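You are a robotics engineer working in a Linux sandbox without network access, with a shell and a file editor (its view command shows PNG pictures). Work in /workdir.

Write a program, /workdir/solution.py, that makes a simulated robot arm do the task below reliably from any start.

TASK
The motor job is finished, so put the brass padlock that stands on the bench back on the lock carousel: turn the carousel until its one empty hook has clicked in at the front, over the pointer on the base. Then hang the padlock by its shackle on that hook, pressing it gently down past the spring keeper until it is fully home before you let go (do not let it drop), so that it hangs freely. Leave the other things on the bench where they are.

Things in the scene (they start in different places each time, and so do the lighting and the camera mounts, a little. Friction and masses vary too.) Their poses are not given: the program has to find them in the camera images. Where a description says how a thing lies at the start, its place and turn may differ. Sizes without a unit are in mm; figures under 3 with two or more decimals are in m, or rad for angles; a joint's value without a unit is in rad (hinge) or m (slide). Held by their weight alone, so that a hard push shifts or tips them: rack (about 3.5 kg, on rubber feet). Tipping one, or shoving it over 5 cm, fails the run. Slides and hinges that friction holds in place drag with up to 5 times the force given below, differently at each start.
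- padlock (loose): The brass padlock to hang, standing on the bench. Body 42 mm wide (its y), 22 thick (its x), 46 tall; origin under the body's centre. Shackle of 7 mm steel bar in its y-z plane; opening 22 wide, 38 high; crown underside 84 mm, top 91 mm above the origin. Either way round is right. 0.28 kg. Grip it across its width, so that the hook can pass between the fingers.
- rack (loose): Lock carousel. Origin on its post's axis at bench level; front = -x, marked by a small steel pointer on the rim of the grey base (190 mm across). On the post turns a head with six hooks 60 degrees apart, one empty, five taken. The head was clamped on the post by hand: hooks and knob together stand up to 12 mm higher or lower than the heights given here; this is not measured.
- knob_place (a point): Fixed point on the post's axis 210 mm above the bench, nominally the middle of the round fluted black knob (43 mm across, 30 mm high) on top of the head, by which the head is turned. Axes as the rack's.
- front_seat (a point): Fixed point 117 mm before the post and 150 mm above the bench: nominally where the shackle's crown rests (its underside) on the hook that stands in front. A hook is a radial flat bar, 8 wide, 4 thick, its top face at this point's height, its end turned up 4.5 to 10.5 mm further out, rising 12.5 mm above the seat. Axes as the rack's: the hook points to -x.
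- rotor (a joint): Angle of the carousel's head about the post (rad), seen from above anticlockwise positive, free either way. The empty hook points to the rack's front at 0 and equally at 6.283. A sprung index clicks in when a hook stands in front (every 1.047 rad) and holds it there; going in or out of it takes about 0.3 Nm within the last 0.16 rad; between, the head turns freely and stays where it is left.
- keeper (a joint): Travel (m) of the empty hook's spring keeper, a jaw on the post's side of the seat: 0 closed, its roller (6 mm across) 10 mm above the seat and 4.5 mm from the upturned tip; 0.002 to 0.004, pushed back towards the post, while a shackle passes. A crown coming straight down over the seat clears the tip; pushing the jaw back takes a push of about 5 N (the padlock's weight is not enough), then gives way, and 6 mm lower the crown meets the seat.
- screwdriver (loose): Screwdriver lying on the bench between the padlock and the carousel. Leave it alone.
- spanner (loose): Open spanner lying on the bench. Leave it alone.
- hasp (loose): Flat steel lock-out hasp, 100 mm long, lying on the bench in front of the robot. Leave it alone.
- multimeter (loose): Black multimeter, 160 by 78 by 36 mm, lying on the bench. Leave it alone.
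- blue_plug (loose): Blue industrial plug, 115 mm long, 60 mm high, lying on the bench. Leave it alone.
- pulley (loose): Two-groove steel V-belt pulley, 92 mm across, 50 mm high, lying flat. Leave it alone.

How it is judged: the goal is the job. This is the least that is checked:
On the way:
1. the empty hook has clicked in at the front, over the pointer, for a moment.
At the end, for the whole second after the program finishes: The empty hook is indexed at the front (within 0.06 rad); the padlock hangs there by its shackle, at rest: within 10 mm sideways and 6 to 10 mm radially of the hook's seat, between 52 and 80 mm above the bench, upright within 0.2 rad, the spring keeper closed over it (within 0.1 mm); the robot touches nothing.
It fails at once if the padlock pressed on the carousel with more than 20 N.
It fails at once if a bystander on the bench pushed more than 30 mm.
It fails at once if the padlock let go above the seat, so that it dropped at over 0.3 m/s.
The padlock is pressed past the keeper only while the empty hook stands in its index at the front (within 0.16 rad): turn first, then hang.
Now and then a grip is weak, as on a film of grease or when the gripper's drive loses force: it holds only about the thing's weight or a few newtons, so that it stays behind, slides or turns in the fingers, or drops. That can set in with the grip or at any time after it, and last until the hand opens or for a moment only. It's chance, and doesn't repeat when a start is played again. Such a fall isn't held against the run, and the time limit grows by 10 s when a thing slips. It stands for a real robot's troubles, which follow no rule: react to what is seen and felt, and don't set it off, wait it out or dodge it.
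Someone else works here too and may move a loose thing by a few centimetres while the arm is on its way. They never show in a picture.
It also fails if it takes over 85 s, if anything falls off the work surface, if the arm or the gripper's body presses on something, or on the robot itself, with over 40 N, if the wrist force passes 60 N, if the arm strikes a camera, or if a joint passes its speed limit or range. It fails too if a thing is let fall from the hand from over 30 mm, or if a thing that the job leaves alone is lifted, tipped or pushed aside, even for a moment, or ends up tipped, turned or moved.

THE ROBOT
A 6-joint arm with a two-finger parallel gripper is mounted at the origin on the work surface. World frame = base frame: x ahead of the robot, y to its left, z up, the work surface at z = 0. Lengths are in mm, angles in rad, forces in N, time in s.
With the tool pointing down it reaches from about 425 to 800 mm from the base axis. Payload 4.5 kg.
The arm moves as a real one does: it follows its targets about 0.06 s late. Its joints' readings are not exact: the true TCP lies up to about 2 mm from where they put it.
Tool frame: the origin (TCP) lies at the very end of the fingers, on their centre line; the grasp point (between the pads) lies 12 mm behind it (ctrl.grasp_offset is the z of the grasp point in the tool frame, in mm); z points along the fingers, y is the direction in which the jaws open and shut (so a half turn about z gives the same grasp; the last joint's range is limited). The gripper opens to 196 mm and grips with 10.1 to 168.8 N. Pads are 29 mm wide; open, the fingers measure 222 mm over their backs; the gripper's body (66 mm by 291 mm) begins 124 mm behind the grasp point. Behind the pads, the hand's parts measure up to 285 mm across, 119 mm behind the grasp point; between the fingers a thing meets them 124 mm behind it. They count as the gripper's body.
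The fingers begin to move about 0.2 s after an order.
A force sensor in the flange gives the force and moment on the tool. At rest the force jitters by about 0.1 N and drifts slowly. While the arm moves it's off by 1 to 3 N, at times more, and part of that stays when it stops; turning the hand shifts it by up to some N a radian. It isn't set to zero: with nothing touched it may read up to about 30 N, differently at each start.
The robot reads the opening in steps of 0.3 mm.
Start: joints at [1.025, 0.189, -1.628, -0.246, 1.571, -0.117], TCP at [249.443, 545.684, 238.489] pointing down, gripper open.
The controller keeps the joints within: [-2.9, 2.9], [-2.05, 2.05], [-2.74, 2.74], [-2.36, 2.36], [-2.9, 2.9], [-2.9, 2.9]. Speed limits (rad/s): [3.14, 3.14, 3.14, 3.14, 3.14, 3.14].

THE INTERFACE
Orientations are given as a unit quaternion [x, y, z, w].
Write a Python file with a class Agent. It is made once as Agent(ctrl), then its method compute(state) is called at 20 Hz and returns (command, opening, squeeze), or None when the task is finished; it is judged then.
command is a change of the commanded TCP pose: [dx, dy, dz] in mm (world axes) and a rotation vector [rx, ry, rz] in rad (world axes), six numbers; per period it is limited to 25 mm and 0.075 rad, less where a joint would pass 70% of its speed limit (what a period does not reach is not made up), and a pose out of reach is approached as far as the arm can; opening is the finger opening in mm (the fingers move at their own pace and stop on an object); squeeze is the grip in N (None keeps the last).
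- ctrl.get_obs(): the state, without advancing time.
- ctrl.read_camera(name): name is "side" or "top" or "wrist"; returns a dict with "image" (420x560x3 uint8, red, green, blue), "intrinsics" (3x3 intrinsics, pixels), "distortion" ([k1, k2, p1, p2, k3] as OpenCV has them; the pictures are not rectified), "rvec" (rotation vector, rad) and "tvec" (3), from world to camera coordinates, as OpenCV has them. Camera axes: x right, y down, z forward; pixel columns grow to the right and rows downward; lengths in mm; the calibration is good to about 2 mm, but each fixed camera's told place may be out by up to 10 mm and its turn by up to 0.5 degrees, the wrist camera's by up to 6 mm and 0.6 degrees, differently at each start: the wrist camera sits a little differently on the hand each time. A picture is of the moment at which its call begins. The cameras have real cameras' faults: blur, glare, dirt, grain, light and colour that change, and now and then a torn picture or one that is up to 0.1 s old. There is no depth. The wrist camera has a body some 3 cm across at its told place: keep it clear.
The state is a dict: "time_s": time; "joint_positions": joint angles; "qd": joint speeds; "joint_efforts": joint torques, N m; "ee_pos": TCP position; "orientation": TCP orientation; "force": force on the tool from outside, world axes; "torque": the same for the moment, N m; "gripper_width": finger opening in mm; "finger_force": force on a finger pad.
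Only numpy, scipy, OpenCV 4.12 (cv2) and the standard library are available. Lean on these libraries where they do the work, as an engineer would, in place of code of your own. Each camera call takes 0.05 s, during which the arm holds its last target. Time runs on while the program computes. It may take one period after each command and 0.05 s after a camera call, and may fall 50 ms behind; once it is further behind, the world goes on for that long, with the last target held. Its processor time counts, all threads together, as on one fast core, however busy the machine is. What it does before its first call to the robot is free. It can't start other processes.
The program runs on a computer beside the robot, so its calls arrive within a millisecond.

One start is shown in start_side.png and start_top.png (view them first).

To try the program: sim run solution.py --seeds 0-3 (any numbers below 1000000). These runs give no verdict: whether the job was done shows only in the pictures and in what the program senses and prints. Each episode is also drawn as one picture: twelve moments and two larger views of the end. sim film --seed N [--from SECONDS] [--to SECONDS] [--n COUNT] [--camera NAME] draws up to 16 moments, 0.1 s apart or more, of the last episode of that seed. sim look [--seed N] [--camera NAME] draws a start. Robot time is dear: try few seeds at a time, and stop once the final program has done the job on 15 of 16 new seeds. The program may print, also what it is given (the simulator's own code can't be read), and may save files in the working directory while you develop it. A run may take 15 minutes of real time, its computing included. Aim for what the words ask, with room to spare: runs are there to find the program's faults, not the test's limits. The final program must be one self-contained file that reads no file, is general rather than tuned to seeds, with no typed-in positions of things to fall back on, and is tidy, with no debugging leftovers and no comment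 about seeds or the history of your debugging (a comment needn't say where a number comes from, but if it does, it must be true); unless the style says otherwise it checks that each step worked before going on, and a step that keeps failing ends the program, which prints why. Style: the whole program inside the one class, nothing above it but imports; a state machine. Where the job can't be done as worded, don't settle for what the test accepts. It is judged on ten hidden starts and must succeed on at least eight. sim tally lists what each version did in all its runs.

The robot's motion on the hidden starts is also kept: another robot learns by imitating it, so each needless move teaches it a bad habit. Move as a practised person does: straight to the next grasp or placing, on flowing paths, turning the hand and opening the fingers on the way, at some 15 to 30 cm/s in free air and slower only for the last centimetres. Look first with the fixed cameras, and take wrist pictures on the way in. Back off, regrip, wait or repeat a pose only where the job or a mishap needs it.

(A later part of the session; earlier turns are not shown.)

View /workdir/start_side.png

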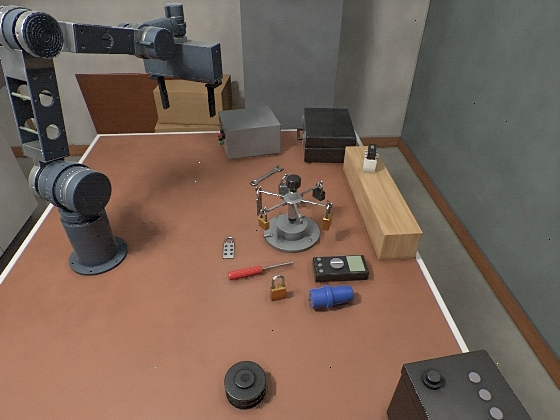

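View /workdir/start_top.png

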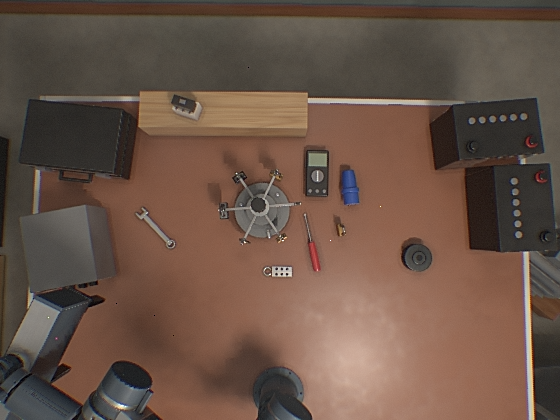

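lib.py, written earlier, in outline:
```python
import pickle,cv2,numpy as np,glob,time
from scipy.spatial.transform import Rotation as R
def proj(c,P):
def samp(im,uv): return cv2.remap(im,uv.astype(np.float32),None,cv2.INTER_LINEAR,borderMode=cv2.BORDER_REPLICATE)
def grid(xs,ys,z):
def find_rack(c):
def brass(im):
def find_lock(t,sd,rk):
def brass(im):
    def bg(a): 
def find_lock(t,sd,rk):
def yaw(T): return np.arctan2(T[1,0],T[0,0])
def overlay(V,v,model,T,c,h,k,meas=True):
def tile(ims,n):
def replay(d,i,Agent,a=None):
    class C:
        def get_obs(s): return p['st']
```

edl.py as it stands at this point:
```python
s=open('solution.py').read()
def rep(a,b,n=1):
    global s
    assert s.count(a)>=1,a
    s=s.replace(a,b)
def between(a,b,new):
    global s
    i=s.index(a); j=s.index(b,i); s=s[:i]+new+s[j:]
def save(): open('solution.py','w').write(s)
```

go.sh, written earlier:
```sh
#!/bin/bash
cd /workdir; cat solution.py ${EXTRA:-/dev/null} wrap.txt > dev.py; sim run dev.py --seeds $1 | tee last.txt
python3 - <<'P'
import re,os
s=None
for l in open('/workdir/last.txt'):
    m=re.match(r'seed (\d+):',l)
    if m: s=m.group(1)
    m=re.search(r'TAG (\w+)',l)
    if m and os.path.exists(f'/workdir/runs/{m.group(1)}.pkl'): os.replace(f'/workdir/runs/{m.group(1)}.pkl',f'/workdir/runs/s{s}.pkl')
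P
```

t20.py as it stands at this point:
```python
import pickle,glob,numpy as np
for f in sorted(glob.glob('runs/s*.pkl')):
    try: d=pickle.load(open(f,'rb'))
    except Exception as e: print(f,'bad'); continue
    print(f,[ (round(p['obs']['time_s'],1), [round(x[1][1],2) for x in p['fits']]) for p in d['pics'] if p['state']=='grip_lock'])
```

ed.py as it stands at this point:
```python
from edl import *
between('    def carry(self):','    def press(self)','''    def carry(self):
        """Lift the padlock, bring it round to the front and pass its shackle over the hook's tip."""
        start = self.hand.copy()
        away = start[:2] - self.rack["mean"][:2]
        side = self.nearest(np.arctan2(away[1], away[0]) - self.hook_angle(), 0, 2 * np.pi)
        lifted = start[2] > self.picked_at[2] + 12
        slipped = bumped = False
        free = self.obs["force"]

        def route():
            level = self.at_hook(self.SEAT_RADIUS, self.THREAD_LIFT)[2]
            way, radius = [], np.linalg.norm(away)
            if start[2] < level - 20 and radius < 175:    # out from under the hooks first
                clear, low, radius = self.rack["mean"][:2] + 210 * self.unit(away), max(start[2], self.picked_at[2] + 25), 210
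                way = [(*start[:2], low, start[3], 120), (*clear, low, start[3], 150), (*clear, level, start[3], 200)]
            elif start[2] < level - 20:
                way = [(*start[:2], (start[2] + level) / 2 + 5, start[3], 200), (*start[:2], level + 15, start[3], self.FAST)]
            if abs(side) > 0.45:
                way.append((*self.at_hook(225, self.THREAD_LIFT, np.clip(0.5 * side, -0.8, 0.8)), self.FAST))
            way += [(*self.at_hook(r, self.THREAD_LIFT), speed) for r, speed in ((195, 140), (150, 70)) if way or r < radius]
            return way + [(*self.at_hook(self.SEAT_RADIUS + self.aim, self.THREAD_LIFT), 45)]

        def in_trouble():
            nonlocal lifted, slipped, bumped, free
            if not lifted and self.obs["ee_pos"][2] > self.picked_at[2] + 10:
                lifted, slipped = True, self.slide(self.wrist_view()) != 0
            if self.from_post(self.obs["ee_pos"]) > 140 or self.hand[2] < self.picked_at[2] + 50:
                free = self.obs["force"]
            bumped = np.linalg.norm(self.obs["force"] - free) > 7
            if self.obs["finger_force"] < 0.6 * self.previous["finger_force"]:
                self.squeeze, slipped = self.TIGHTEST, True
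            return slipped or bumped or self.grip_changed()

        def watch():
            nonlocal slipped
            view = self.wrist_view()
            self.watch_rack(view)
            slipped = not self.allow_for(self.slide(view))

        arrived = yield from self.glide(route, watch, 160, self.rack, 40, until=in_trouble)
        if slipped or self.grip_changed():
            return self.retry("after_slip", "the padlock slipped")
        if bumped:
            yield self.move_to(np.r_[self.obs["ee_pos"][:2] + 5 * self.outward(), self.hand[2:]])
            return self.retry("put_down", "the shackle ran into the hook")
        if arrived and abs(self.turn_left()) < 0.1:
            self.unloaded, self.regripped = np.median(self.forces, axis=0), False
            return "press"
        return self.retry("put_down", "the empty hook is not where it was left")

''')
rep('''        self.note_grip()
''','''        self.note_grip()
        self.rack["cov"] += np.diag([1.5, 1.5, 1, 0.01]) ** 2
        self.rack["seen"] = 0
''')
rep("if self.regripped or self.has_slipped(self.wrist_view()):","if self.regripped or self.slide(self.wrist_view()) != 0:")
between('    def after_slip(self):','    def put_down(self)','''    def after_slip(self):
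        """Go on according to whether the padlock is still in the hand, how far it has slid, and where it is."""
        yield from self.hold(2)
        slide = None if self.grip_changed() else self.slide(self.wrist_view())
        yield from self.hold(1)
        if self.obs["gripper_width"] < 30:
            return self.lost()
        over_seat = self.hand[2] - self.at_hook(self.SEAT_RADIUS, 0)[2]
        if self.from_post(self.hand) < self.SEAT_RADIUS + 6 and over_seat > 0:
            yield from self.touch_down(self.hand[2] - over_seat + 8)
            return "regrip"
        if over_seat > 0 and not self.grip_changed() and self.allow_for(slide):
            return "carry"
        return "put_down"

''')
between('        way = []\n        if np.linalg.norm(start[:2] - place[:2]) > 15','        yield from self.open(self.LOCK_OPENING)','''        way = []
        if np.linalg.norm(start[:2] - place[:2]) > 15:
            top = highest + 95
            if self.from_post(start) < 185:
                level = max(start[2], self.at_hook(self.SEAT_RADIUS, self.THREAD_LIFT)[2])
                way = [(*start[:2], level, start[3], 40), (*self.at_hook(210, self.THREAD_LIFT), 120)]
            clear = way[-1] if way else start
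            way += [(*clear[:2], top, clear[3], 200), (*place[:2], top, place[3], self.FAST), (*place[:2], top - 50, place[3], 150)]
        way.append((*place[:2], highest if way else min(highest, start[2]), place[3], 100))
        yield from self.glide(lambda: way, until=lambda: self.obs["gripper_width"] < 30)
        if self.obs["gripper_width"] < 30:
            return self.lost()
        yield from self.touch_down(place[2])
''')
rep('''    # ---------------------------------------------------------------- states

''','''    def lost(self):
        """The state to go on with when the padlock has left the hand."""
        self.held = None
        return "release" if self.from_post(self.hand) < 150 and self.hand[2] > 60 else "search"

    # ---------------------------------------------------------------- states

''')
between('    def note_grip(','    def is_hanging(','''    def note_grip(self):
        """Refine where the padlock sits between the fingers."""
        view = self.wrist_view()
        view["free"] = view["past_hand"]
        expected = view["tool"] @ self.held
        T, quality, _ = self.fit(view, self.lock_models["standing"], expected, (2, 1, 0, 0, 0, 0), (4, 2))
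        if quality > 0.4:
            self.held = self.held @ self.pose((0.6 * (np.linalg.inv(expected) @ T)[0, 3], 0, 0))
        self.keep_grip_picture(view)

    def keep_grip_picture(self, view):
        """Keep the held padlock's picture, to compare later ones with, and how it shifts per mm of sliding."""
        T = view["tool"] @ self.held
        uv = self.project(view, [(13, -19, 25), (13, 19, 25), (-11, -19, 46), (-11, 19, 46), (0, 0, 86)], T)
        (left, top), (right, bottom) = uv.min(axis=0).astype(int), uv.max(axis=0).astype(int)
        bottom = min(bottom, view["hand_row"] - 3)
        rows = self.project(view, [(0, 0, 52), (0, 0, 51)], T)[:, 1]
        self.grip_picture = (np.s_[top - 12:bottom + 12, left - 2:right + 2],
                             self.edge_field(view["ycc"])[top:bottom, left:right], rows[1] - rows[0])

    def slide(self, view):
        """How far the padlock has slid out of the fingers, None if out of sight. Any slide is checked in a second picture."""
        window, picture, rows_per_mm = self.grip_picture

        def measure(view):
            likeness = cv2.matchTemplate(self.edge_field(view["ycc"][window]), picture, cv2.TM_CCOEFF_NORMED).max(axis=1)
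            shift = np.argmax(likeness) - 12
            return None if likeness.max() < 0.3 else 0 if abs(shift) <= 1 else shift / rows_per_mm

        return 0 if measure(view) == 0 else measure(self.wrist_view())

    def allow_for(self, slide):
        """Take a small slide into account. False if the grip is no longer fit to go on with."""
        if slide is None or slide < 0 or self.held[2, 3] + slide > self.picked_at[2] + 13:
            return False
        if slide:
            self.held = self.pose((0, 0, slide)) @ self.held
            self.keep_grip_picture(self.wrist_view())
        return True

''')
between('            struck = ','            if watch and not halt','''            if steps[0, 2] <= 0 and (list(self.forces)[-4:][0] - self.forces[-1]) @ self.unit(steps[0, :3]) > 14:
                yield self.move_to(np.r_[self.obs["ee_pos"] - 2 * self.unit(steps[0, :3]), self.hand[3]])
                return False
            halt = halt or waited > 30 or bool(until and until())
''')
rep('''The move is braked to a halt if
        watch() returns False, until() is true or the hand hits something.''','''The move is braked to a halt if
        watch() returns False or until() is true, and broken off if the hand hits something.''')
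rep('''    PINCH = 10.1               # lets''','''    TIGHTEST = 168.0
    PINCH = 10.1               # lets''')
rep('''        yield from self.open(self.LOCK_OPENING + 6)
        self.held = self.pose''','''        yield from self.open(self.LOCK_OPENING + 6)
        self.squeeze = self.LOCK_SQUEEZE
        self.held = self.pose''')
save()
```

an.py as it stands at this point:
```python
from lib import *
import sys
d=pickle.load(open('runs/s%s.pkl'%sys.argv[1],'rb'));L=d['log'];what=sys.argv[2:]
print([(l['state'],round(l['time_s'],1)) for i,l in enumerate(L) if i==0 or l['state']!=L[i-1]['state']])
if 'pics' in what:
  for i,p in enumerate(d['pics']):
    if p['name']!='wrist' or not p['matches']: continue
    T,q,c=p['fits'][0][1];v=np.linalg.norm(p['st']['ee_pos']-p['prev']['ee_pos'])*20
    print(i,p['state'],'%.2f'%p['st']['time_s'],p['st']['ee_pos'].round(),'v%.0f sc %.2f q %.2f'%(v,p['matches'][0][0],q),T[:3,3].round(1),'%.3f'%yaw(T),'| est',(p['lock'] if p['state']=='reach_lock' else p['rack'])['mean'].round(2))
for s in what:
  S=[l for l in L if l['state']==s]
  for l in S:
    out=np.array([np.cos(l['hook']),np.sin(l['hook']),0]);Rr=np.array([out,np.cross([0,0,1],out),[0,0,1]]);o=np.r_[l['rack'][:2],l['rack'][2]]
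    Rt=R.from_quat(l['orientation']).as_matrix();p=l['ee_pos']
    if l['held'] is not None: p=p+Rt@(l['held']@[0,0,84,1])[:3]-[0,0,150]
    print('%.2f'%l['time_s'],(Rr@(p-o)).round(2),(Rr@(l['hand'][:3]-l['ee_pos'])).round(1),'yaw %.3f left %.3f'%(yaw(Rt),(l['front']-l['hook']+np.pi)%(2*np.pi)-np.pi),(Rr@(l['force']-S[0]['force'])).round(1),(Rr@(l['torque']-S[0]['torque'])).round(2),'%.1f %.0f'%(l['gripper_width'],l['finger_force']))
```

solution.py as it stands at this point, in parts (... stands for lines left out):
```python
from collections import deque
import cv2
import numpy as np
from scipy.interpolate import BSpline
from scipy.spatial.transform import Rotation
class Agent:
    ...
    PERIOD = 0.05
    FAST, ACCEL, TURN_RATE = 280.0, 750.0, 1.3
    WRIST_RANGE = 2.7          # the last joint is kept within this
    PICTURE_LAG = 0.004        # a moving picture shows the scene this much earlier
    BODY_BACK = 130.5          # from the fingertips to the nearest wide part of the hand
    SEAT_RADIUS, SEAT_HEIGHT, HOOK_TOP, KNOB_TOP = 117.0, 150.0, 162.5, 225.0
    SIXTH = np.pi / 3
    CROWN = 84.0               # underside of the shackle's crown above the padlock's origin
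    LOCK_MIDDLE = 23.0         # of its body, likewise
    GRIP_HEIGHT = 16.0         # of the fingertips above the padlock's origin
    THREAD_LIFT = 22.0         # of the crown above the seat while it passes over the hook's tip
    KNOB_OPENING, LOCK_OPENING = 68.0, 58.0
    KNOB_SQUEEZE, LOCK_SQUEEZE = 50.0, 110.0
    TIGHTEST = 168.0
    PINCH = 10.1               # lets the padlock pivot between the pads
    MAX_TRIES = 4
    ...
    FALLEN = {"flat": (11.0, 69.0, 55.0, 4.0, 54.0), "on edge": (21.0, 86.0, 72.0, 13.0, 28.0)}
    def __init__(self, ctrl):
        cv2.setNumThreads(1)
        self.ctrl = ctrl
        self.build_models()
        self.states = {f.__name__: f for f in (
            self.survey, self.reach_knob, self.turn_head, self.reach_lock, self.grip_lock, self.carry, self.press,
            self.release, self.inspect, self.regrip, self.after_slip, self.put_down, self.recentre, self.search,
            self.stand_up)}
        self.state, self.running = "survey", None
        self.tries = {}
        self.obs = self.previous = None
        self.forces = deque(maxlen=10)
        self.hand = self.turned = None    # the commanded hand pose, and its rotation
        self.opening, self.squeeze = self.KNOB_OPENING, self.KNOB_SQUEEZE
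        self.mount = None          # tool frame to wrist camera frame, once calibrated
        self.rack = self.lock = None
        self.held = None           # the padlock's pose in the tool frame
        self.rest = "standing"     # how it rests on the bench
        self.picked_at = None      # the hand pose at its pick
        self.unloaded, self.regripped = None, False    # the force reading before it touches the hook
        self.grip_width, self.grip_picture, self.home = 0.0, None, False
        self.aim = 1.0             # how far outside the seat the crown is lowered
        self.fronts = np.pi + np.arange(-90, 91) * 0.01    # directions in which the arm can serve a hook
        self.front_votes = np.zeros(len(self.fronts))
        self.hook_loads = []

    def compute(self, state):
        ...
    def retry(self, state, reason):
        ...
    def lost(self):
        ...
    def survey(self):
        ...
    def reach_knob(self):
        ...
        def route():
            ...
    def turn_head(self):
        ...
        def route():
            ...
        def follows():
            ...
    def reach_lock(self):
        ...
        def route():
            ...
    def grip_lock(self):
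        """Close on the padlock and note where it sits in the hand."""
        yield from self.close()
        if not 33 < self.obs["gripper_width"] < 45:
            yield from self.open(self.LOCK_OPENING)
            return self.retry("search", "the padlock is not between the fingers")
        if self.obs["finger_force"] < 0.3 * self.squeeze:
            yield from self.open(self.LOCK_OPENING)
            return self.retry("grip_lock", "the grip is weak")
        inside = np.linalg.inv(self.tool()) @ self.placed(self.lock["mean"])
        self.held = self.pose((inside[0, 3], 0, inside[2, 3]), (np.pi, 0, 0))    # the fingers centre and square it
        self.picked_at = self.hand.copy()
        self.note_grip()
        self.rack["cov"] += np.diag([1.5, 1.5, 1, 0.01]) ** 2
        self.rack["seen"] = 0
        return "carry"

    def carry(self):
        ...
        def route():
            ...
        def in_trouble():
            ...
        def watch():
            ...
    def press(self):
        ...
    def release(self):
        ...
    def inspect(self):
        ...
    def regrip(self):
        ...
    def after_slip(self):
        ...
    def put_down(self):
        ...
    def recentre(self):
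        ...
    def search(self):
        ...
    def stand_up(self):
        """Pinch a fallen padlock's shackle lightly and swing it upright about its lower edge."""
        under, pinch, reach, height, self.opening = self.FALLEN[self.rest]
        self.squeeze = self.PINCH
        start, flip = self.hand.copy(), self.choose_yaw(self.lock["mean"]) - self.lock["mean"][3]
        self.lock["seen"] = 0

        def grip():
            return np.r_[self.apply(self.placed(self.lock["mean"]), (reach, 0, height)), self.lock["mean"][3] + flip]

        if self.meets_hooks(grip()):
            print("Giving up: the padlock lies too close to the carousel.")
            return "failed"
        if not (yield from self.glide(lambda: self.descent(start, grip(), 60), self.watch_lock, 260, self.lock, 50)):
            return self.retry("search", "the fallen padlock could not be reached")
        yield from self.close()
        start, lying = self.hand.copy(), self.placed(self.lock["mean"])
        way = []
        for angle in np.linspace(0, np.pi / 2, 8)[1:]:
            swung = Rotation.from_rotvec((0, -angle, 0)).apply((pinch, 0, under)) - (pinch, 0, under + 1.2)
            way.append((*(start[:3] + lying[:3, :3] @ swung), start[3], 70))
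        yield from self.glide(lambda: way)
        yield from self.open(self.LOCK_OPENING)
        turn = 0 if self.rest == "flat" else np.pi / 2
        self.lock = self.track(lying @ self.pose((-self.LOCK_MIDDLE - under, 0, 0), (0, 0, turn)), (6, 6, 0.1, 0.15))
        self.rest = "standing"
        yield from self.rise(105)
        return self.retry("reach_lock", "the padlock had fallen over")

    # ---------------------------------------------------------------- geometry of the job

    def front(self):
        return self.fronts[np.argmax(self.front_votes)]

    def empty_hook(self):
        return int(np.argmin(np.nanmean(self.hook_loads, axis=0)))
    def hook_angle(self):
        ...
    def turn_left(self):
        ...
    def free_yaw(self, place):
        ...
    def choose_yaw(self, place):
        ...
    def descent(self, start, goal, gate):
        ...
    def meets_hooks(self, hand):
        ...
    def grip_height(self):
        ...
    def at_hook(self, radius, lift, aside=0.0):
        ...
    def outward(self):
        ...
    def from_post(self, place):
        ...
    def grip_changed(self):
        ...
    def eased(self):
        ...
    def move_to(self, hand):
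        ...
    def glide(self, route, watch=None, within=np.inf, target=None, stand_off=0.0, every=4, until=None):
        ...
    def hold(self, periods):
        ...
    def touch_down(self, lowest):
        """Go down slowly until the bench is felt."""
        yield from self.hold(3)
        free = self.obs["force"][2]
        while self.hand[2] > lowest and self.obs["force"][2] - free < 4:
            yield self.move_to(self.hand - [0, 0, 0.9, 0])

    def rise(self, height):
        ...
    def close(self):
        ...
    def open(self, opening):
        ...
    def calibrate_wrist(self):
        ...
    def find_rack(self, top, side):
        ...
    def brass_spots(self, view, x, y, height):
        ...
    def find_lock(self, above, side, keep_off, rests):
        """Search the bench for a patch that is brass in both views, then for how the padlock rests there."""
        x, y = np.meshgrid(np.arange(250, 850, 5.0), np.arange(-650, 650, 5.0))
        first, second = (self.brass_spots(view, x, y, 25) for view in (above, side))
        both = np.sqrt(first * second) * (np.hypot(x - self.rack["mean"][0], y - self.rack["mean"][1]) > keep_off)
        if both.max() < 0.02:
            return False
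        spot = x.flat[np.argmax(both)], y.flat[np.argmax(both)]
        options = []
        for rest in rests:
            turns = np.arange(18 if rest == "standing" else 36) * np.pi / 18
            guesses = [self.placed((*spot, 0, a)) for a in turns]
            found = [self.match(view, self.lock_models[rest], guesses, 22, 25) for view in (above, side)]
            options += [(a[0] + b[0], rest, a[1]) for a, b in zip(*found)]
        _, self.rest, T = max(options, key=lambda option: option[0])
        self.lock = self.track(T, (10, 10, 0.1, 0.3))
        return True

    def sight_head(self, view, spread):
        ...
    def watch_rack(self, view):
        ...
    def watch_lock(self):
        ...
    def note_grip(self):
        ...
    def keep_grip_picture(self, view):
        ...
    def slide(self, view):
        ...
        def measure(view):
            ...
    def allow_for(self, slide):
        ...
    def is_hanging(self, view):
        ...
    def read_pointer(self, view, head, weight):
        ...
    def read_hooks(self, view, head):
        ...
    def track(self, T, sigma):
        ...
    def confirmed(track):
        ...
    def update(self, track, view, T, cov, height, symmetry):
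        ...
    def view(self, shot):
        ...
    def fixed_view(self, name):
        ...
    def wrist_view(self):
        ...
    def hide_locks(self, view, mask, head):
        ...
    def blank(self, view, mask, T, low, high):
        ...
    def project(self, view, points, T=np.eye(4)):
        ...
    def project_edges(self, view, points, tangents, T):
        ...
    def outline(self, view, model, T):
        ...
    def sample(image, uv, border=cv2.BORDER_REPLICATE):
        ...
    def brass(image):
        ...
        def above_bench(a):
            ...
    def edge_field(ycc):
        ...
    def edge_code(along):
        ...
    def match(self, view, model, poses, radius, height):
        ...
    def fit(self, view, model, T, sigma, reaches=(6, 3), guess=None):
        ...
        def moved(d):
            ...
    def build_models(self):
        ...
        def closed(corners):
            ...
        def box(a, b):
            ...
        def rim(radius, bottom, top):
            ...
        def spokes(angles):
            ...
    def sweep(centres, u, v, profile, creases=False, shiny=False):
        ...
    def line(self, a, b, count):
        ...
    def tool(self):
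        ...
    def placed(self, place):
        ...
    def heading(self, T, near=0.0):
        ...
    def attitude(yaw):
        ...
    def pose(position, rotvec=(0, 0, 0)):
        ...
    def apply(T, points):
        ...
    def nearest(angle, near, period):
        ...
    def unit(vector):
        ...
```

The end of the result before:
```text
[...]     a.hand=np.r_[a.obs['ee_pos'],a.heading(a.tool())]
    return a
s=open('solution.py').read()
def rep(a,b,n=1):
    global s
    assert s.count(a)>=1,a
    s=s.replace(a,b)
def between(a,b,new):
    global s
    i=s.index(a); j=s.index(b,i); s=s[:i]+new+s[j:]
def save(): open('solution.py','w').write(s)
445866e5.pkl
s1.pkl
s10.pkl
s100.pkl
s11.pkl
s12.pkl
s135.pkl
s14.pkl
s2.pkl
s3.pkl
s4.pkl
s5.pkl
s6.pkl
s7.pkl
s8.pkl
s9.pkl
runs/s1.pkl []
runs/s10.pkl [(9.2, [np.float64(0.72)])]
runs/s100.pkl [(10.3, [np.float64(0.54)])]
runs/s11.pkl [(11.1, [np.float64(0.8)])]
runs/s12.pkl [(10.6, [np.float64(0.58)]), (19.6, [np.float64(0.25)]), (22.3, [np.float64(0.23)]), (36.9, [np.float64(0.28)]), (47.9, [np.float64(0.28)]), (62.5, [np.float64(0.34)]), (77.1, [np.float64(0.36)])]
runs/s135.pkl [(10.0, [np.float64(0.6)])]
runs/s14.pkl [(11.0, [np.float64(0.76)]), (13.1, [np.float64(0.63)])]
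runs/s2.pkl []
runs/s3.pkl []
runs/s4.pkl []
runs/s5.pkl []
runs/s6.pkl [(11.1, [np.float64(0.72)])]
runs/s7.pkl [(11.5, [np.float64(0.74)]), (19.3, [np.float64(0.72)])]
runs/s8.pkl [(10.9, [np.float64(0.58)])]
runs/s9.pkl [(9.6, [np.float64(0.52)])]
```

```bash
cd /workdir && cat > t20.py <<'E'
from lib import *
from solution import Agent
for f in sorted(glob.glob('runs/s*.pkl')):
    try: d=pickle.load(open(f,'rb'))
    except Exception as e: continue
    for i,p in enumerate(d['pics']):
        if p['state']!='grip_lock': continue
        a=replay(d,i,Agent); v=a.wrist_view(); v['free']=v['past_hand']
        q=a.fit(v,a.lock_models['standing'],v['tool']@a.held,(2,1,0,0,0,0),(4,2))[1]
        out=[]
        for rest in a.lock_models:
            g=[a.placed((*a.hand[:2],0,a.hand[3]+k*np.pi)) for k in (0,1)]
            s,T=max(a.match(v,a.lock_models[rest],g,20,22),key=lambda m:m[0])
            out+=[s,a.fit(v,a.lock_models[rest],T,(2,1,0,0,0,0),(4,2))[1]]
        print(f,round(p['obs']['time_s'],1),round(q,2),np.array(out))
E
python3 t20.py
```

```text
runs/s10.pkl 9.2 0.72 [0.686 0.731 0.345 0.354 0.205 0.321]
runs/s100.pkl 10.3 0.54 [0.541 0.541 0.214 0.345 0.081 0.204]
runs/s11.pkl 11.1 0.8 [0.643 0.552 0.26  0.373 0.137 0.3  ]
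runs/s12.pkl 10.6 0.58 [0.594 0.565 0.2   0.564 0.134 0.248]
runs/s12.pkl 19.6 0.25 [0.399 0.324 0.414 0.579 0.152 0.253]
runs/s12.pkl 22.3 0.23 [0.349 0.345 0.244 0.529 0.165 0.379]
runs/s12.pkl 36.9 0.28 [0.321 0.279 0.296 0.36  0.128 0.325]
runs/s12.pkl 47.9 0.28 [0.372 0.317 0.367 0.615 0.131 0.319]
runs/s12.pkl 62.5 0.34 [0.355 0.295 0.373 0.398 0.122 0.326]
runs/s12.pkl 77.1 0.36 [0.382 0.347 0.382 0.695 0.13  0.368]
runs/s135.pkl 10.0 0.6 [0.504 0.586 0.19  0.433 0.133 0.385]
runs/s14.pkl 11.0 0.76 [0.579 0.566 0.241 0.335 0.109 0.337]
runs/s14.pkl 13.1 0.63 [0.562 0.632 0.239 0.329 0.119 0.367]
runs/s6.pkl 11.1 0.72 [0.582 0.73  0.318 0.337 0.102 0.207]
runs/s7.pkl 11.5 0.74 [0.606 0.75  0.213 0.584 0.134 0.248]
runs/s7.pkl 19.3 0.72 [0.625 0.591 0.227 0.618 0.145 0.254]
runs/s8.pkl 10.9 0.58 [0.621 0.463 0.205 0.407 0.134 0.384]
runs/s9.pkl 9.6 0.52 [0.623 0.507 0.196 0.452 0.124 0.409]
```

```bash
cd /workdir && cat > ed.py <<'E'
from edl import *
import edl
between('''        start, lying = self.hand.copy(), self.placed(self.lock["mean"])
        way = []''','''    # ---------------------------------------------------------------- geometry''','''        start, footward = self.hand.copy(), -self.placed(self.lock["mean"])[:3, 0]
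        way = [(*(start[:3] + footward * pinch * (1 - np.cos(a)) + [0, 0, pinch * np.sin(a)]), start[3], 100) for a in (0.3, 0.6, 0.9)]
        yield from self.glide(lambda: way + [(*way[-1][:2], start[2] + pinch + 3, start[3], 100)])
        # Friction in the pinch leaves it hanging aslant: set its edge on the bench and draw the shackle over it.
        free = yield from self.touch_down(start[2] + pinch / 2)
        for _ in range(19):
            yield self.move_to(self.hand + np.r_[2 * footward + [0, 0, 0.15 * (self.obs["force"][2] - free - 4)], 0])
        yield from self.open(self.LOCK_OPENING)
        return self.retry("search", "the padlock had fallen over")

''')
rep('''        """Go down slowly until the bench is felt."""''','''        """Go down slowly until the bench is felt. Returns the vertical force reading before that."""''')
rep('''            yield self.move_to(self.hand - [0, 0, 0.9, 0])
''','''            yield self.move_to(self.hand - [0, 0, 0.9, 0])
        return free
''')
rep('''        self.picked_at = self.hand.copy()
        self.note_grip()
''','''        self.picked_at = self.hand.copy()
        if not self.note_grip() and self.set_down:
            self.held = None
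            yield from self.open(self.LOCK_OPENING)
            return self.retry("search", "the padlock does not stand upright")
''')
rep('''        self.held = None
        self.lock["cov"] += np.diag([4, 4, 0, 0.1]) ** 2''','''        self.held, self.set_down = None, True
        self.lock["cov"] += np.diag([4, 4, 0, 0.1]) ** 2''')
rep('''        self.lock = self.track(T, (10, 10, 0.1, 0.3))
''','''        self.lock, self.set_down = self.track(T, (10, 10, 0.1, 0.3)), False
''')
rep('''        self.picked_at = None      # the hand pose at its pick
''','''        self.set_down = False      # whether it was put down, and may have toppled, since that was seen
        self.picked_at = None      # the hand pose at its pick
''')
rep('''"""Refine where the padlock sits between the fingers."""''','''"""Refine where the padlock sits between the fingers. Returns whether it shows upright there."""''')
rep('''        self.keep_grip_picture(view)

    def keep''','''        self.keep_grip_picture(view)
        return quality > 0.4

    def keep''')
save()
E
python3 ed.py
sed -i "s/st\['time_s'\] > 80/st['time_s'] > getattr(s, 'CUT', 45)/" wrap.txt
cat > inj_top.txt <<'E'


_A0 = Agent
class Agent(_A0):
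    """dev only: skips the knob, topples the padlock, and stops once it has been gripped upright again"""
    CUT = 26
    done_once = False
    def reach_knob(s):
        yield s.move_to(s.hand)
        return "reach_lock"
    def carry(s):
        if s.done_once:
            print('regripped upright'); return 'done'
        s.done_once = True
        h = s.hand.copy(); d = np.array([np.cos(h[3]), np.sin(h[3])]); d = d * np.sign(d @ (h[:2] - s.rack['mean'][:2]))
        yield from s.open(80)
        yield from s.rise(62)
        yield from s.close()
        s.squeeze = 10.1
        yield from s.open(40)
        s.squeeze = 10.1
        yield from s.close()
        for o in np.arange(s.grip_width - 3, s.grip_width + .8, .2):
            s.opening = o; yield s.move_to(s.hand); yield s.move_to(s.hand)
        yield from s.open(60)
        yield from s.rise(100)
        s.opening = 0
        yield from s.glide(lambda: [(*(h[:2] - 35 * d), 100, h[3], 200)])
        yield from s.glide(lambda: [(*(h[:2] - 35 * d), 72, h[3], 200)])
        s.opening = 12
        yield from s.glide(lambda: [(*(h[:2] + 25 * d), 72, h[3], 80)])
        s.held = None
        return 'search'
E
EXTRA=inj_top.txt ./go.sh 12; python3 an.py 12 carry | cut -c1-200 | head -120
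```

```text
seed 12: ran (27.31 s, 0.56 s of it while the program computed)
  peaks (forces smoothed over 0.04 s; joint_speed as a share of its limit): {'wrist_N': 7.07, 'joint_speed': 0.22}
  printed:
    19.1 s: the padlock had fallen over, trying again.
    25.8 s: the padlock had fallen over, trying again.
    TAG 9e4f7c16 search
seed 12 drawn, picture: /workdir/pics/film_31_12.png
1 run
[('reach_knob', 0.0), ('reach_lock', 0.5), ('grip_lock', 6.0), ('carry', 6.4), ('search', 12.2), ('stand_up', 13.1), ('search', 19.1), ('stand_up', 20.1), ('search', 25.8)]
6.38 [629.91 -46.09 -66.  ] [ 0.5 -0.  -0.1] yaw -0.602 left -1.911 [0. 0. 0.] [0. 0. 0.] 41.4 110
6.48 [629.91 -46.09 -66.  ] [ 0.5 -0.  -0.1] yaw -0.602 left -1.911 [0.  0.2 0.2] [ 0.   -0.02 -0.01] 41.4 110
6.53 [629.91 -46.09 -66.  ] [ 0.5 -0.  -0.1] yaw -0.602 left -1.911 [-0.2  0.1 -0.1] [-0.   -0.01 -0.  ] 41.4 110
6.58 [629.9  -46.09 -66.  ] [ 0.5 -0.  -0.1] yaw -0.602 left -1.911 [-0.  -0.1  0.1] [ 0.01 -0.01 -0.01] 41.4 110
6.63 [629.91 -46.09 -66.  ] [ 0.5 -0.  -0.1] yaw -0.602 left -1.911 [-0.   0.1 -0. ] [ 0. -0.  0.] 41.4 110
6.68 [629.9  -46.09 -66.01] [ 0.5 -0.  -0.1] yaw -0.602 left -1.911 [-0.6  0.3 -0.6] [ 0.06  0.04 -0.01] 46.5 0
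6.73 [629.9  -46.09 -66.01] [ 0.5 -0.  -0.1] yaw -0.602 left -1.911 [-0.2  0.2 -0.4] [0.03 0.   0.  ] 55.3 0
6.78 [629.91 -46.09 -66.01] [ 0.5 -0.  -0.1] yaw -0.602 left -1.911 [-0.2  0.1 -0.2] [ 0.02 -0.03 -0.01] 65.7 0
6.83 [629.92 -46.07 -65.98] [ 0.4 -0.   1.8] yaw -0.602 left -1.911 [-0.   0.1 -0.4] [ 0.02 -0.01 -0.  ] 74.6 0
6.88 [629.92 -46.07 -65.64] [ 0.4 -0.1  5.2] yaw -0.602 left -1.911 [-0.2  0.2 -2. ] [ 0.03 -0.02  0.  ] 78.1 0
6.93 [629.82 -46.18 -63.96] [0.6 0.1 9.1] yaw -0.602 left -1.911 [-0.9  0.5 -2.4] [ 0.02 -0.   -0.01] 79.3 0
6.98 [629.73 -46.26 -60.38] [ 0.7  0.2 13.1] yaw -0.602 left -1.911 [-0.9  0.8 -2.7] [-0.   -0.01  0.  ] 79.6 0
7.03 [629.74 -46.25 -54.71] [ 0.7  0.2 16.6] yaw -0.602 left -1.911 [-0.2  0.6 -3.6] [ 0.02 -0.    0.  ] 79.9 0
7.08 [629.82 -46.18 -47.11] [ 0.6  0.1 16.4] yaw -0.602 left -1.911 [-0.1  0.9 -2.6] [ 0.03 -0.03  0.01] 79.9 0
7.13 [630.04 -45.96 -38.18] [ 0.3 -0.2 12.9] yaw -0.602 left -1.911 [-0.2 -0.9  0.6] [ 0.02 -0.01 -0.  ] 79.9 0
7.18 [630.42 -45.58 -29.98] [-0.2 -0.7  8.3] yaw -0.602 left -1.911 [ 0.2 -1.3  2.1] [ 0.05 -0.05  0.01] 79.9 0
7.23 [630.65 -45.35 -23.87] [-0.5 -0.9  3.8] yaw -0.602 left -1.911 [ 0.4 -0.3  1.5] [ 0.05 -0.04  0.01] 79.9 0
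7.28 [630.66 -45.34 -20.14] [-0.5 -1.   0.1] yaw -0.602 left -1.911 [-0.1 -0.6  1.3] [ 0.05 -0.03  0.01] 79.9 0
7.33 [630.55 -45.45 -18.62] [-0.3 -0.8 -1.4] yaw -0.602 left -1.911 [ 0.3 -0.5  1. ] [ 0.04 -0.01  0.01] 79.9 0
7.38 [630.35 -45.64 -18.72] [-0.1 -0.6 -1.3] yaw -0.602 left -1.911 [-0.1 -0.4 -1.2] [0.03 0.   0.01] 79.9 0
7.43 [630.29 -45.71 -18.8 ] [-0.  -0.5 -1.3] yaw -0.602 left -1.911 [ 0.2 -0.4 -1.1] [ 0.03 -0.    0.  ] 79.9 0
7.48 [630.29 -45.7  -18.79] [-0.  -0.5 -1.3] yaw -0.602 left -1.911 [ 0.2 -0.3 -0.8] [ 0.04  0.01 -0.  ] 79.9 0
7.53 [630.3  -45.7  -18.78] [-0.  -0.5 -1.3] yaw -0.602 left -1.911 [ 0.  -0.3 -0.7] [ 0.03 -0.01  0.  ] 75.2 0
7.58 [630.29 -45.7  -18.78] [-0.  -0.5 -1.3] yaw -0.602 left -1.911 [ 0.2 -0.5 -0.4] [ 0.04 -0.01  0.  ] 66.4 0
7.63 [630.3  -45.7  -18.78] [-0.  -0.5 -1.3] yaw -0.602 left -1.911 [ 0.2 -0.3 -0.5] [ 0.05 -0.01 -0.  ] 55.9 0
7.68 [630.29 -45.7  -18.78] [-0.  -0.5 -1.3] yaw -0.602 left -1.911 [ 0.3 -0.4 -0.8] [ 0.04 -0.01  0.  ] 45.2 0
7.73 [630.31 -45.71 -18.78] [-0.  -0.5 -1.3] yaw -0.602 left -1.911 [ 1.  -1.4 -0.3] [-0.19 -0.22 -0.  ] 34.4 81
7.78 [630.29 -45.71 -18.79] [-0.  -0.5 -1.3] yaw -0.602 left -1.911 [ 0.1 -0.2 -0.2] [ 0.04 -0.03  0.  ] 33.8 110
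7.83 [630.29 -45.71 -18.78] [-0.  -0.5 -1.3] yaw -0.602 left -1.911 [ 0.6 -0.5  0.2] [ 0.08 -0.02  0.  ] 33.8 110
7.88 [630.26 -45.7  -18.85] [ 0.  -0.5 -1.2] yaw -0.602 left -1.911 [-0.3  0.4  0.9] [ 0.24  0.21 -0.01] 35.4 10
7.93 [630.26 -45.7  -18.87] [ 0.  -0.5 -1.2] yaw -0.602 left -1.911 [-0.1 -0.1  1.8] [ 0.2   0.14 -0.01] 35.4 10
7.98 [630.26 -45.7  -18.88] [ 0.  -0.5 -1.2] yaw -0.602 left -1.911 [ 0.2 -0.1  2.6] [ 0.17  0.12 -0.01] 35.4 10
8.03 [630.27 -45.7  -18.89] [ 0.  -0.5 -1.2] yaw -0.602 left -1.911 [ 0.3 -0.1  3.4] [ 0.15  0.1  -0.  ] 35.4 10
8.08 [630.13 -45.83 -19.22] [ 0.2 -0.4 -0.8] yaw -0.602 left -1.911 [-0.1 -0.2 -0.9] [0.08 0.05 0.  ] 38.2 0
8.13 [630.04 -45.96 -19.53] [ 0.3 -0.2 -0.5] yaw -0.603 left -1.911 [-1.2  0.3  0.4] [ 0.28  0.33 -0.01] 35.4 11
8.18 [630.04 -45.95 -19.53] [ 0.3 -0.2 -0.5] yaw -0.602 left -1.911 [-0.   0.2  0.7] [ 0.13  0.1  -0.01] 35.4 10
8.23 [630.04 -45.95 -19.53] [ 0.3 -0.2 -0.5] yaw -0.602 left -1.911 [-0.2  0.   0.6] [ 0.14  0.08 -0.01] 35.4 10
8.28 [630.05 -45.95 -19.53] [ 0.3 -0.2 -0.5] yaw -0.603 left -1.911 [-0.2  0.   0.9] [ 0.15  0.08 -0.01] 35.4 10
8.33 [630.04 -45.95 -19.54] [ 0.3 -0.2 -0.5] yaw -0.602 left -1.911 [0.1 0.1 0.6] [ 0.14  0.08 -0.  ] 35.4 10
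8.38 [630.04 -45.95 -19.54] [ 0.3 -0.2 -0.5] yaw -0.602 left -1.911 [0.1 0.2 0.6] [ 0.14  0.09 -0.01] 35.4 10
8.43 [630.04 -45.95 -19.54] [ 0.3 -0.2 -0.5] yaw -0.602 left -1.911 [-0.   0.1  0.8] [ 0.15  0.09 -0.  ] 35.4 10
8.48 [630.05 -45.96 -19.54] [ 0.3 -0.2 -0.5] yaw -0.602 left -1.911 [-0.1 -0.   0.8] [ 0.15  0.08 -0.  ] 35.4 10
8.53 [630.04 -45.95 -19.54] [ 0.3 -0.2 -0.5] yaw -0.602 left -1.911 [-0.  -0.   0.8] [ 0.15  0.08 -0.01] 35.4 10
8.58 [630.04 -45.95 -19.54] [ 0.3 -0.2 -0.5] yaw -0.602 left -1.911 [ 0.  -0.   0.8] [ 0.15  0.08 -0.  ] 35.4 10
8.63 [630.04 -45.95 -19.53] [ 0.3 -0.2 -0.5] yaw -0.602 left -1.911 [-0.   0.2  0.7] [ 0.15  0.08 -0.01] 35.4 10
8.68 [630.04 -45.96 -19.56] [ 0.3 -0.2 -0.5] yaw -0.602 left -1.911 [0.2 0.  0.3] [ 0.11 -0.01 -0.  ] 35.4 10
8.73 [630.04 -45.97 -19.59] [ 0.3 -0.2 -0.5] yaw -0.602 left -1.911 [ 0.  -0.1  0.2] [ 0.1   0.01 -0.  ] 35.4 10
8.78 [630.03 -45.97 -19.61] [ 0.3 -0.2 -0.5] yaw -0.602 left -1.911 [ 0.2 -0.2  0.3] [ 0.09 -0.   -0.  ] 35.4 10
8.83 [630.03 -45.97 -19.61] [ 0.3 -0.2 -0.4] yaw -0.602 left -1.911 [0.  0.  0.4] [ 0.09  0.01 -0.01] 35.4 10
8.88 [630.03 -45.97 -19.62] [ 0.3 -0.2 -0.4] yaw -0.602 left -1.911 [ 0.3 -0.   0.4] [0.1  0.01 0.01] 35.4 10
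8.93 [630.03 -45.97 -19.62] [ 0.3 -0.2 -0.4] yaw -0.603 left -1.911 [0.1 0.  0.3] [ 0.09 -0.    0.01] 35.4 10
8.98 [630.03 -45.97 -19.62] [ 0.3 -0.2 -0.4] yaw -0.602 left -1.911 [ 0.1 -0.2  0.3] [0.09 0.   0.  ] 35.4 10
9.03 [630.03 -45.97 -19.62] [ 0.3 -0.2 -0.4] yaw -0.602 left -1.911 [ 0.  -0.1  0.2] [ 0.09  0.01 -0.  ] 35.4 10
9.08 [630.03 -45.97 -19.62] [ 0.3 -0.2 -0.4] yaw -0.602 left -1.911 [0.2 0.2 0.1] [0.1 0.  0. ] 35.4 10
9.13 [630.03 -45.97 -19.62] [ 0.3 -0.2 -0.4] yaw -0.602 left -1.911 [0.2 0.2 0.1] [0.09 0.   0.  ] 35.4 10
9.18 [630.03 -45.97 -19.62] [ 0.3 -0.2 -0.4] yaw -0.602 left -1.911 [0.1 0.2 0.2] [ 0.1 -0.   0. ] 35.4 10
9.23 [630.03 -45.97 -19.62] [ 0.3 -0.2 -0.4] yaw -0.602 left -1.911 [ 0.2 -0.2  0.4] [ 0.09  0.01 -0.01] 35.4 10
9.28 [630.03 -45.97 -19.62] [ 0.3 -0.2 -0.4] yaw -0.602 left -1.911 [ 0.  -0.2  0.3] [ 0.1 -0.   0. ] 35.4 10
9.33 [630.03 -45.97 -19.62] [ 0.3 -0.2 -0.4] yaw -0.602 left -1.911 [ 0.1 -0.3  0.4] [ 0.09  0.01 -0.  ] 35.4 10
9.38 [630.03 -45.97 -19.62] [ 0.3 -0.2 -0.4] yaw -0.602 left -1.911 [0.1 0.  0.3] [ 0.09 -0.01 -0.  ] 35.4 10
9.43 [630.03 -45.97 -19.62] [ 0.3 -0.2 -0.4] yaw -0.602 left -1.911 [ 0.1 -0.1  0.2] [ 0.09  0.   -0.  ] 35.4 10
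9.48 [630.03 -45.98 -19.63] [ 0.3 -0.2 -0.4] yaw -0.602 left -1.911 [0.  0.  0.3] [ 0.09  0.   -0.  ] 35.4 10
9.53 [630.03 -45.97 -19.62] [ 0.3 -0.2 -0.4] yaw -0.602 left -1.911 [ 0.1 -0.   0.1] [ 0.1  -0.   -0.01] 35.4 10
9.58 [630.03 -45.97 -19.62] [ 0.3 -0.2 -0.4] yaw -0.602 left -1.911 [0.1 0.1 0.3] [ 0.1   0.01 -0.01] 35.4 10
9.63 [630.03 -45.97 -19.62] [ 0.3 -0.2 -0.4] yaw -0.602 left -1.911 [ 0.3 -0.   0.5] [ 0.1   0.01 -0.  ] 35.4 10
9.68 [630.03 -45.97 -19.62] [ 0.3 -0.2 -0.4] yaw -0.602 left -1.911 [0.  0.  0.1] [ 0.09 -0.   -0.  ] 35.4 10
9.73 [630.03 -45.97 -19.62] [ 0.3 -0.2 -0.4] yaw -0.602 left -1.911 [ 0.1 -0.1  0.4] [0.09 0.   0.  ] 35.4 10
9.78 [630.03 -45.97 -19.62] [ 0.3 -0.2 -0.4] yaw -0.602 left -1.911 [0.1 0.  0.2] [ 0.1   0.01 -0.  ] 35.4 10
9.83 [630.03 -45.97 -19.62] [ 0.3 -0.2 -0.4] yaw -0.602 left -1.911 [0.1 0.  0.3] [ 0.09  0.01 -0.  ] 35.4 10
9.88 [630.03 -45.97 -19.62] [ 0.3 -0.2 -0.4] yaw -0.602 left -1.911 [ 0.1 -0.2  0.4] [ 0.1   0.   -0.01] 35.4 9
9.93 [630.03 -45.97 -19.62] [ 0.3 -0.2 -0.4] yaw -0.602 left -1.911 [ 0.1 -0.1  0.3] [ 0.1  0.  -0. ] 35.4 9
9.98 [630.03 -45.97 -19.62] [ 0.3 -0.2 -0.4] yaw -0.602 left -1.911 [0.  0.1 0.2] [ 0.1   0.02 -0.  ] 35.4 7
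10.03 [630.03 -45.97 -19.62] [ 0.3 -0.2 -0.4] yaw -0.602 left -1.911 [0.1 0.1 0.1] [0.11 0.01 0.  ] 35.4 6
10.08 [630.03 -45.97 -19.62] [ 0.3 -0.2 -0.4] yaw -0.602 left -1.911 [ 0.2  0.1 -0.1] [ 0.11  0.02 -0.  ] 35.7 4
10.13 [630.03 -45.97 -19.63] [ 0.3 -0.2 -0.4] yaw -0.602 left -1.911 [-0. -0.  0.] [0.11 0.02 0.  ] 35.7 4
10.18 [630.03 -45.97 -19.62] [ 0.3 -0.2 -0.4] yaw -0.602 left -1.911 [ 0.1  0.1 -0.1] [ 0.11  0.01 -0.  ] 35.7 2
10.23 [630.03 -45.97 -19.62] [ 0.3 -0.2 -0.4] yaw -0.602 left -1.911 [ 0.1 -0.  -0. ] [ 0.11  0.02 -0.01] 35.7 2
10.28 [630.03 -45.98 -19.63] [ 0.3 -0.2 -0.4] yaw -0.602 left -1.911 [-0.1 -0.  -0.6] [ 0.1   0.01 -0.  ] 36.0 0
10.33 [630.03 -45.98 -19.63] [ 0.3 -0.2 -0.4] yaw -0.602 left -1.911 [ 0.1 -0.  -0.6] [ 0.09  0.01 -0.  ] 36.0 0
10.38 [630.01 -45.99 -19.66] [ 0.3 -0.1 -0.4] yaw -0.602 left -1.911 [ 0.1 -0.  -0.5] [ 0.04  0.01 -0.01] 40.8 0
10.43 [630.   -46.01 -19.68] [ 0.3 -0.1 -0.4] yaw -0.602 left -1.911 [ 0.2 -0.2 -0.7] [ 0.03 -0.01  0.  ] 49.6 0
10.48 [629.99 -46.02 -19.69] [ 0.4 -0.1  1.5] yaw -0.602 left -1.911 [ 0.2 -0.4 -0.5] [ 0.03  0.   -0.01] 56.6 0
10.53 [629.86 -46.15 -19.82] [0.5 0.  5.4] yaw -0.602 left -1.911 [ 0.6  0.3 -0.3] [ 0.1  -0.07 -0.01] 58.8 0
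10.58 [629.23 -46.77 -19.5 ] [ 1.3  0.8 10.7] yaw -0.603 left -1.911 [ 0.1 -0.2 -3.7] [ 0.01  0.03 -0.01] 59.4 0
10.63 [628.93 -47.06 -16.52] [ 1.7  1.2 15.2] yaw -0.602 left -1.911 [-0.1 -0.8 -3.9] [ 0.    0.02 -0.  ] 59.7 0
10.68 [629.05 -46.95 -10.75] [ 1.5  1.1 17. ] yaw -0.602 left -1.911 [ 0.2 -0.  -2.3] [ 0.05 -0.02  0.01] 60.0 0
10.73 [629.3  -46.69  -3.14] [ 1.2  0.8 15.2] yaw -0.602 left -1.911 [ 0.8 -0.9 -1.2] [ 0.05 -0.02 -0.  ] 60.0 0
10.78 [629.63 -46.37   4.77] [ 0.8  0.4 11.1] yaw -0.602 left -1.911 [0.6 0.1 0.3] [ 0.03 -0.04  0.01] 60.0 0
10.83 [629.94 -46.07  11.29] [ 0.5 -0.   6.6] yaw -0.602 left -1.911 [0.  1.1 1.3] [ 0.05 -0.04  0.01] 60.0 0
10.88 [630.08 -45.92  15.68] [-1.  -1.6  2.2] yaw -0.602 left -1.911 [ 0.2 -0.6  0.9] [ 0.05 -0.02  0.  ] 60.0 0
10.93 [629.9  -46.1   17.94] [-3.4 -4.2 -0. ] yaw -0.602 left -1.911 [ 0.5  0.3 -0.2] [ 0.11 -0.07 -0.  ] 60.0 0
10.98 [628.64 -47.35  18.51] [-5.9 -7.1 -0.6] yaw -0.603 left -1.911 [1.4 1.7 0.9] [ 0.19 -0.16  0.  ] 60.0 0
11.03 [625.8  -50.22  18.1 ] [-8.1 -9.7 -0.2] yaw -0.603 left -1.911 [ 1.2  1.4 -0.6] [ 0.15 -0.12  0.01] 60.0 0
11.08 [621.81 -54.44  17.75] [ -8.8 -10.5   0.2] yaw -0.603 left -1.911 [ 1.1  1.5 -1. ] [ 0.14 -0.14  0.01] 60.0 0
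11.13 [616.98 -59.61  17.63] [-7.3 -9.1  0.3] yaw -0.603 left -1.911 [ 0.3  0.6 -0.4] [ 0.04  0.   -0.  ] 55.3 0
11.18 [612.39 -64.52  17.62] [-4.9 -6.5  0.3] yaw -0.603 left -1.911 [ 0.2 -0.8 -1.6] [-0.08  0.1  -0.01] 46.1 0
11.23 [608.88 -68.29  17.67] [-2.1 -3.5  0.3] yaw -0.603 left -1.911 [-0.9 -1.1 -0.5] [-0.1   0.13 -0.01] 36.0 0
11.28 [606.72 -70.63  17.76] [ 0.  -1.2 -1.7] yaw -0.603 left -1.911 [-1.4 -1.6 -0.9] [-0.1   0.14  0.  ] 25.0 0
11.33 [606.02 -71.47  17.75] [ 0.7 -0.4 -5.4] yaw -0.603 left -1.911 [-1.  -1.3  0.7] [-0.04  0.1   0.01] 14.2 0
11.38 [606.21 -71.4   16.92] [  0.4  -0.6 -10.2] yaw -0.603 left -1.911 [-0.7 -0.8  1.4] [ 0.02  0.03 -0.  ] 5.1 0
11.43 [606.63 -71.09  14.07] [ -0.1  -1.  -14.4] yaw -0.603 left -1.911 [0.3 0.1 3. ] [ 0.06 -0.02  0.  ] 1.9 0
11.48 [606.77 -71.04   8.66] [ -0.3  -1.1 -14.2] yaw -0.603 left -1.911 [ 0.1 -0.8  1.5] [ 0.05 -0.02 -0.  ] 0.6 0
11.53 [606.57 -71.29   1.8 ] [ -0.   -0.7 -10.6] yaw -0.603 left -1.911 [ 0.1  0.4 -0.7] [ 0.03 -0.02  0.01] 0.6 0
11.58 [606.21 -71.7   -4.19] [ 0.4 -0.2 -5.9] yaw -0.603 left -1.911 [-0.7 -0.6 -1.6] [0.02 0.   0.02] 0.6 0
11.63 [606.01 -71.93  -8.06] [ 2.   1.4 -2. ] yaw -0.603 left -1.911 [-0.3 -0.3 -2.6] [ 0.01 -0.01  0.02] 0.6 0
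11.68 [606.19 -71.76  -9.73] [ 4.3  4.  -0.3] yaw -0.603 left -1.911 [-1.8 -1.6 -1.4] [-0.12  0.1   0.01] 0.6 0
11.73 [607.53 -70.44 -10.01] [ 6.8  6.8 -0.1] yaw -0.603 left -1.911 [-2.1 -2.  -1. ] [-0.1   0.13  0.02] 0.6 0
11.78 [610.46 -67.57  -9.56] [ 8.9  9.4 -0.5] yaw -0.603 left -1.911 [-1.8 -1.5 -0.7] [-0.07  0.09  0.01] 0.6 0
11.83 [614.6  -63.44  -9.21] [11.  12.2 -0.8] yaw -0.603 left -1.911 [-0.8 -2.1 -0.5] [-0.09  0.09  0.01] 0.6 0
11.88 [619.83 -57.98  -9.09] [12.1 13.6 -1. ] yaw -0.602 left -1.911 [-2.1 -2.  -1.1] [-0.18  0.12  0.02] 5.4 0
11.93 [625.99 -51.42  -9.05] [11.2 12.7 -1. ] yaw -0.602 left -1.911 [-1.  -0.6 -0.8] [-0.05  0.02  0.01] 9.8 0
11.98 [632.2  -44.79  -9.01] [ 9.3 10.9 -1.1] yaw -0.602 left -1.911 [ 1.1  0.6 -1.2] [ 0.09 -0.09  0.  ] 11.1 0
12.03 [637.59 -39.    -9.01] [ 7.1  8.5 -1.1] yaw -0.603 left -1.911 [ 1.3  0.1 -0.4] [ 0.13 -0.11 -0.01] 11.7 0
12.08 [641.97 -34.28  -9.05] [ 4.7  5.9 -1. ] yaw -0.603 left -1.911 [ 1.   0.4 -1.3] [ 0.14 -0.15  0.02] 12.0 0
12.13 [645.17 -30.81  -9.11] [ 2.  3. -1.] yaw -0.603 left -1.911 [ 0.8  1.3 -0.3] [ 0.17 -0.14  0.  ] 12.0 0
```

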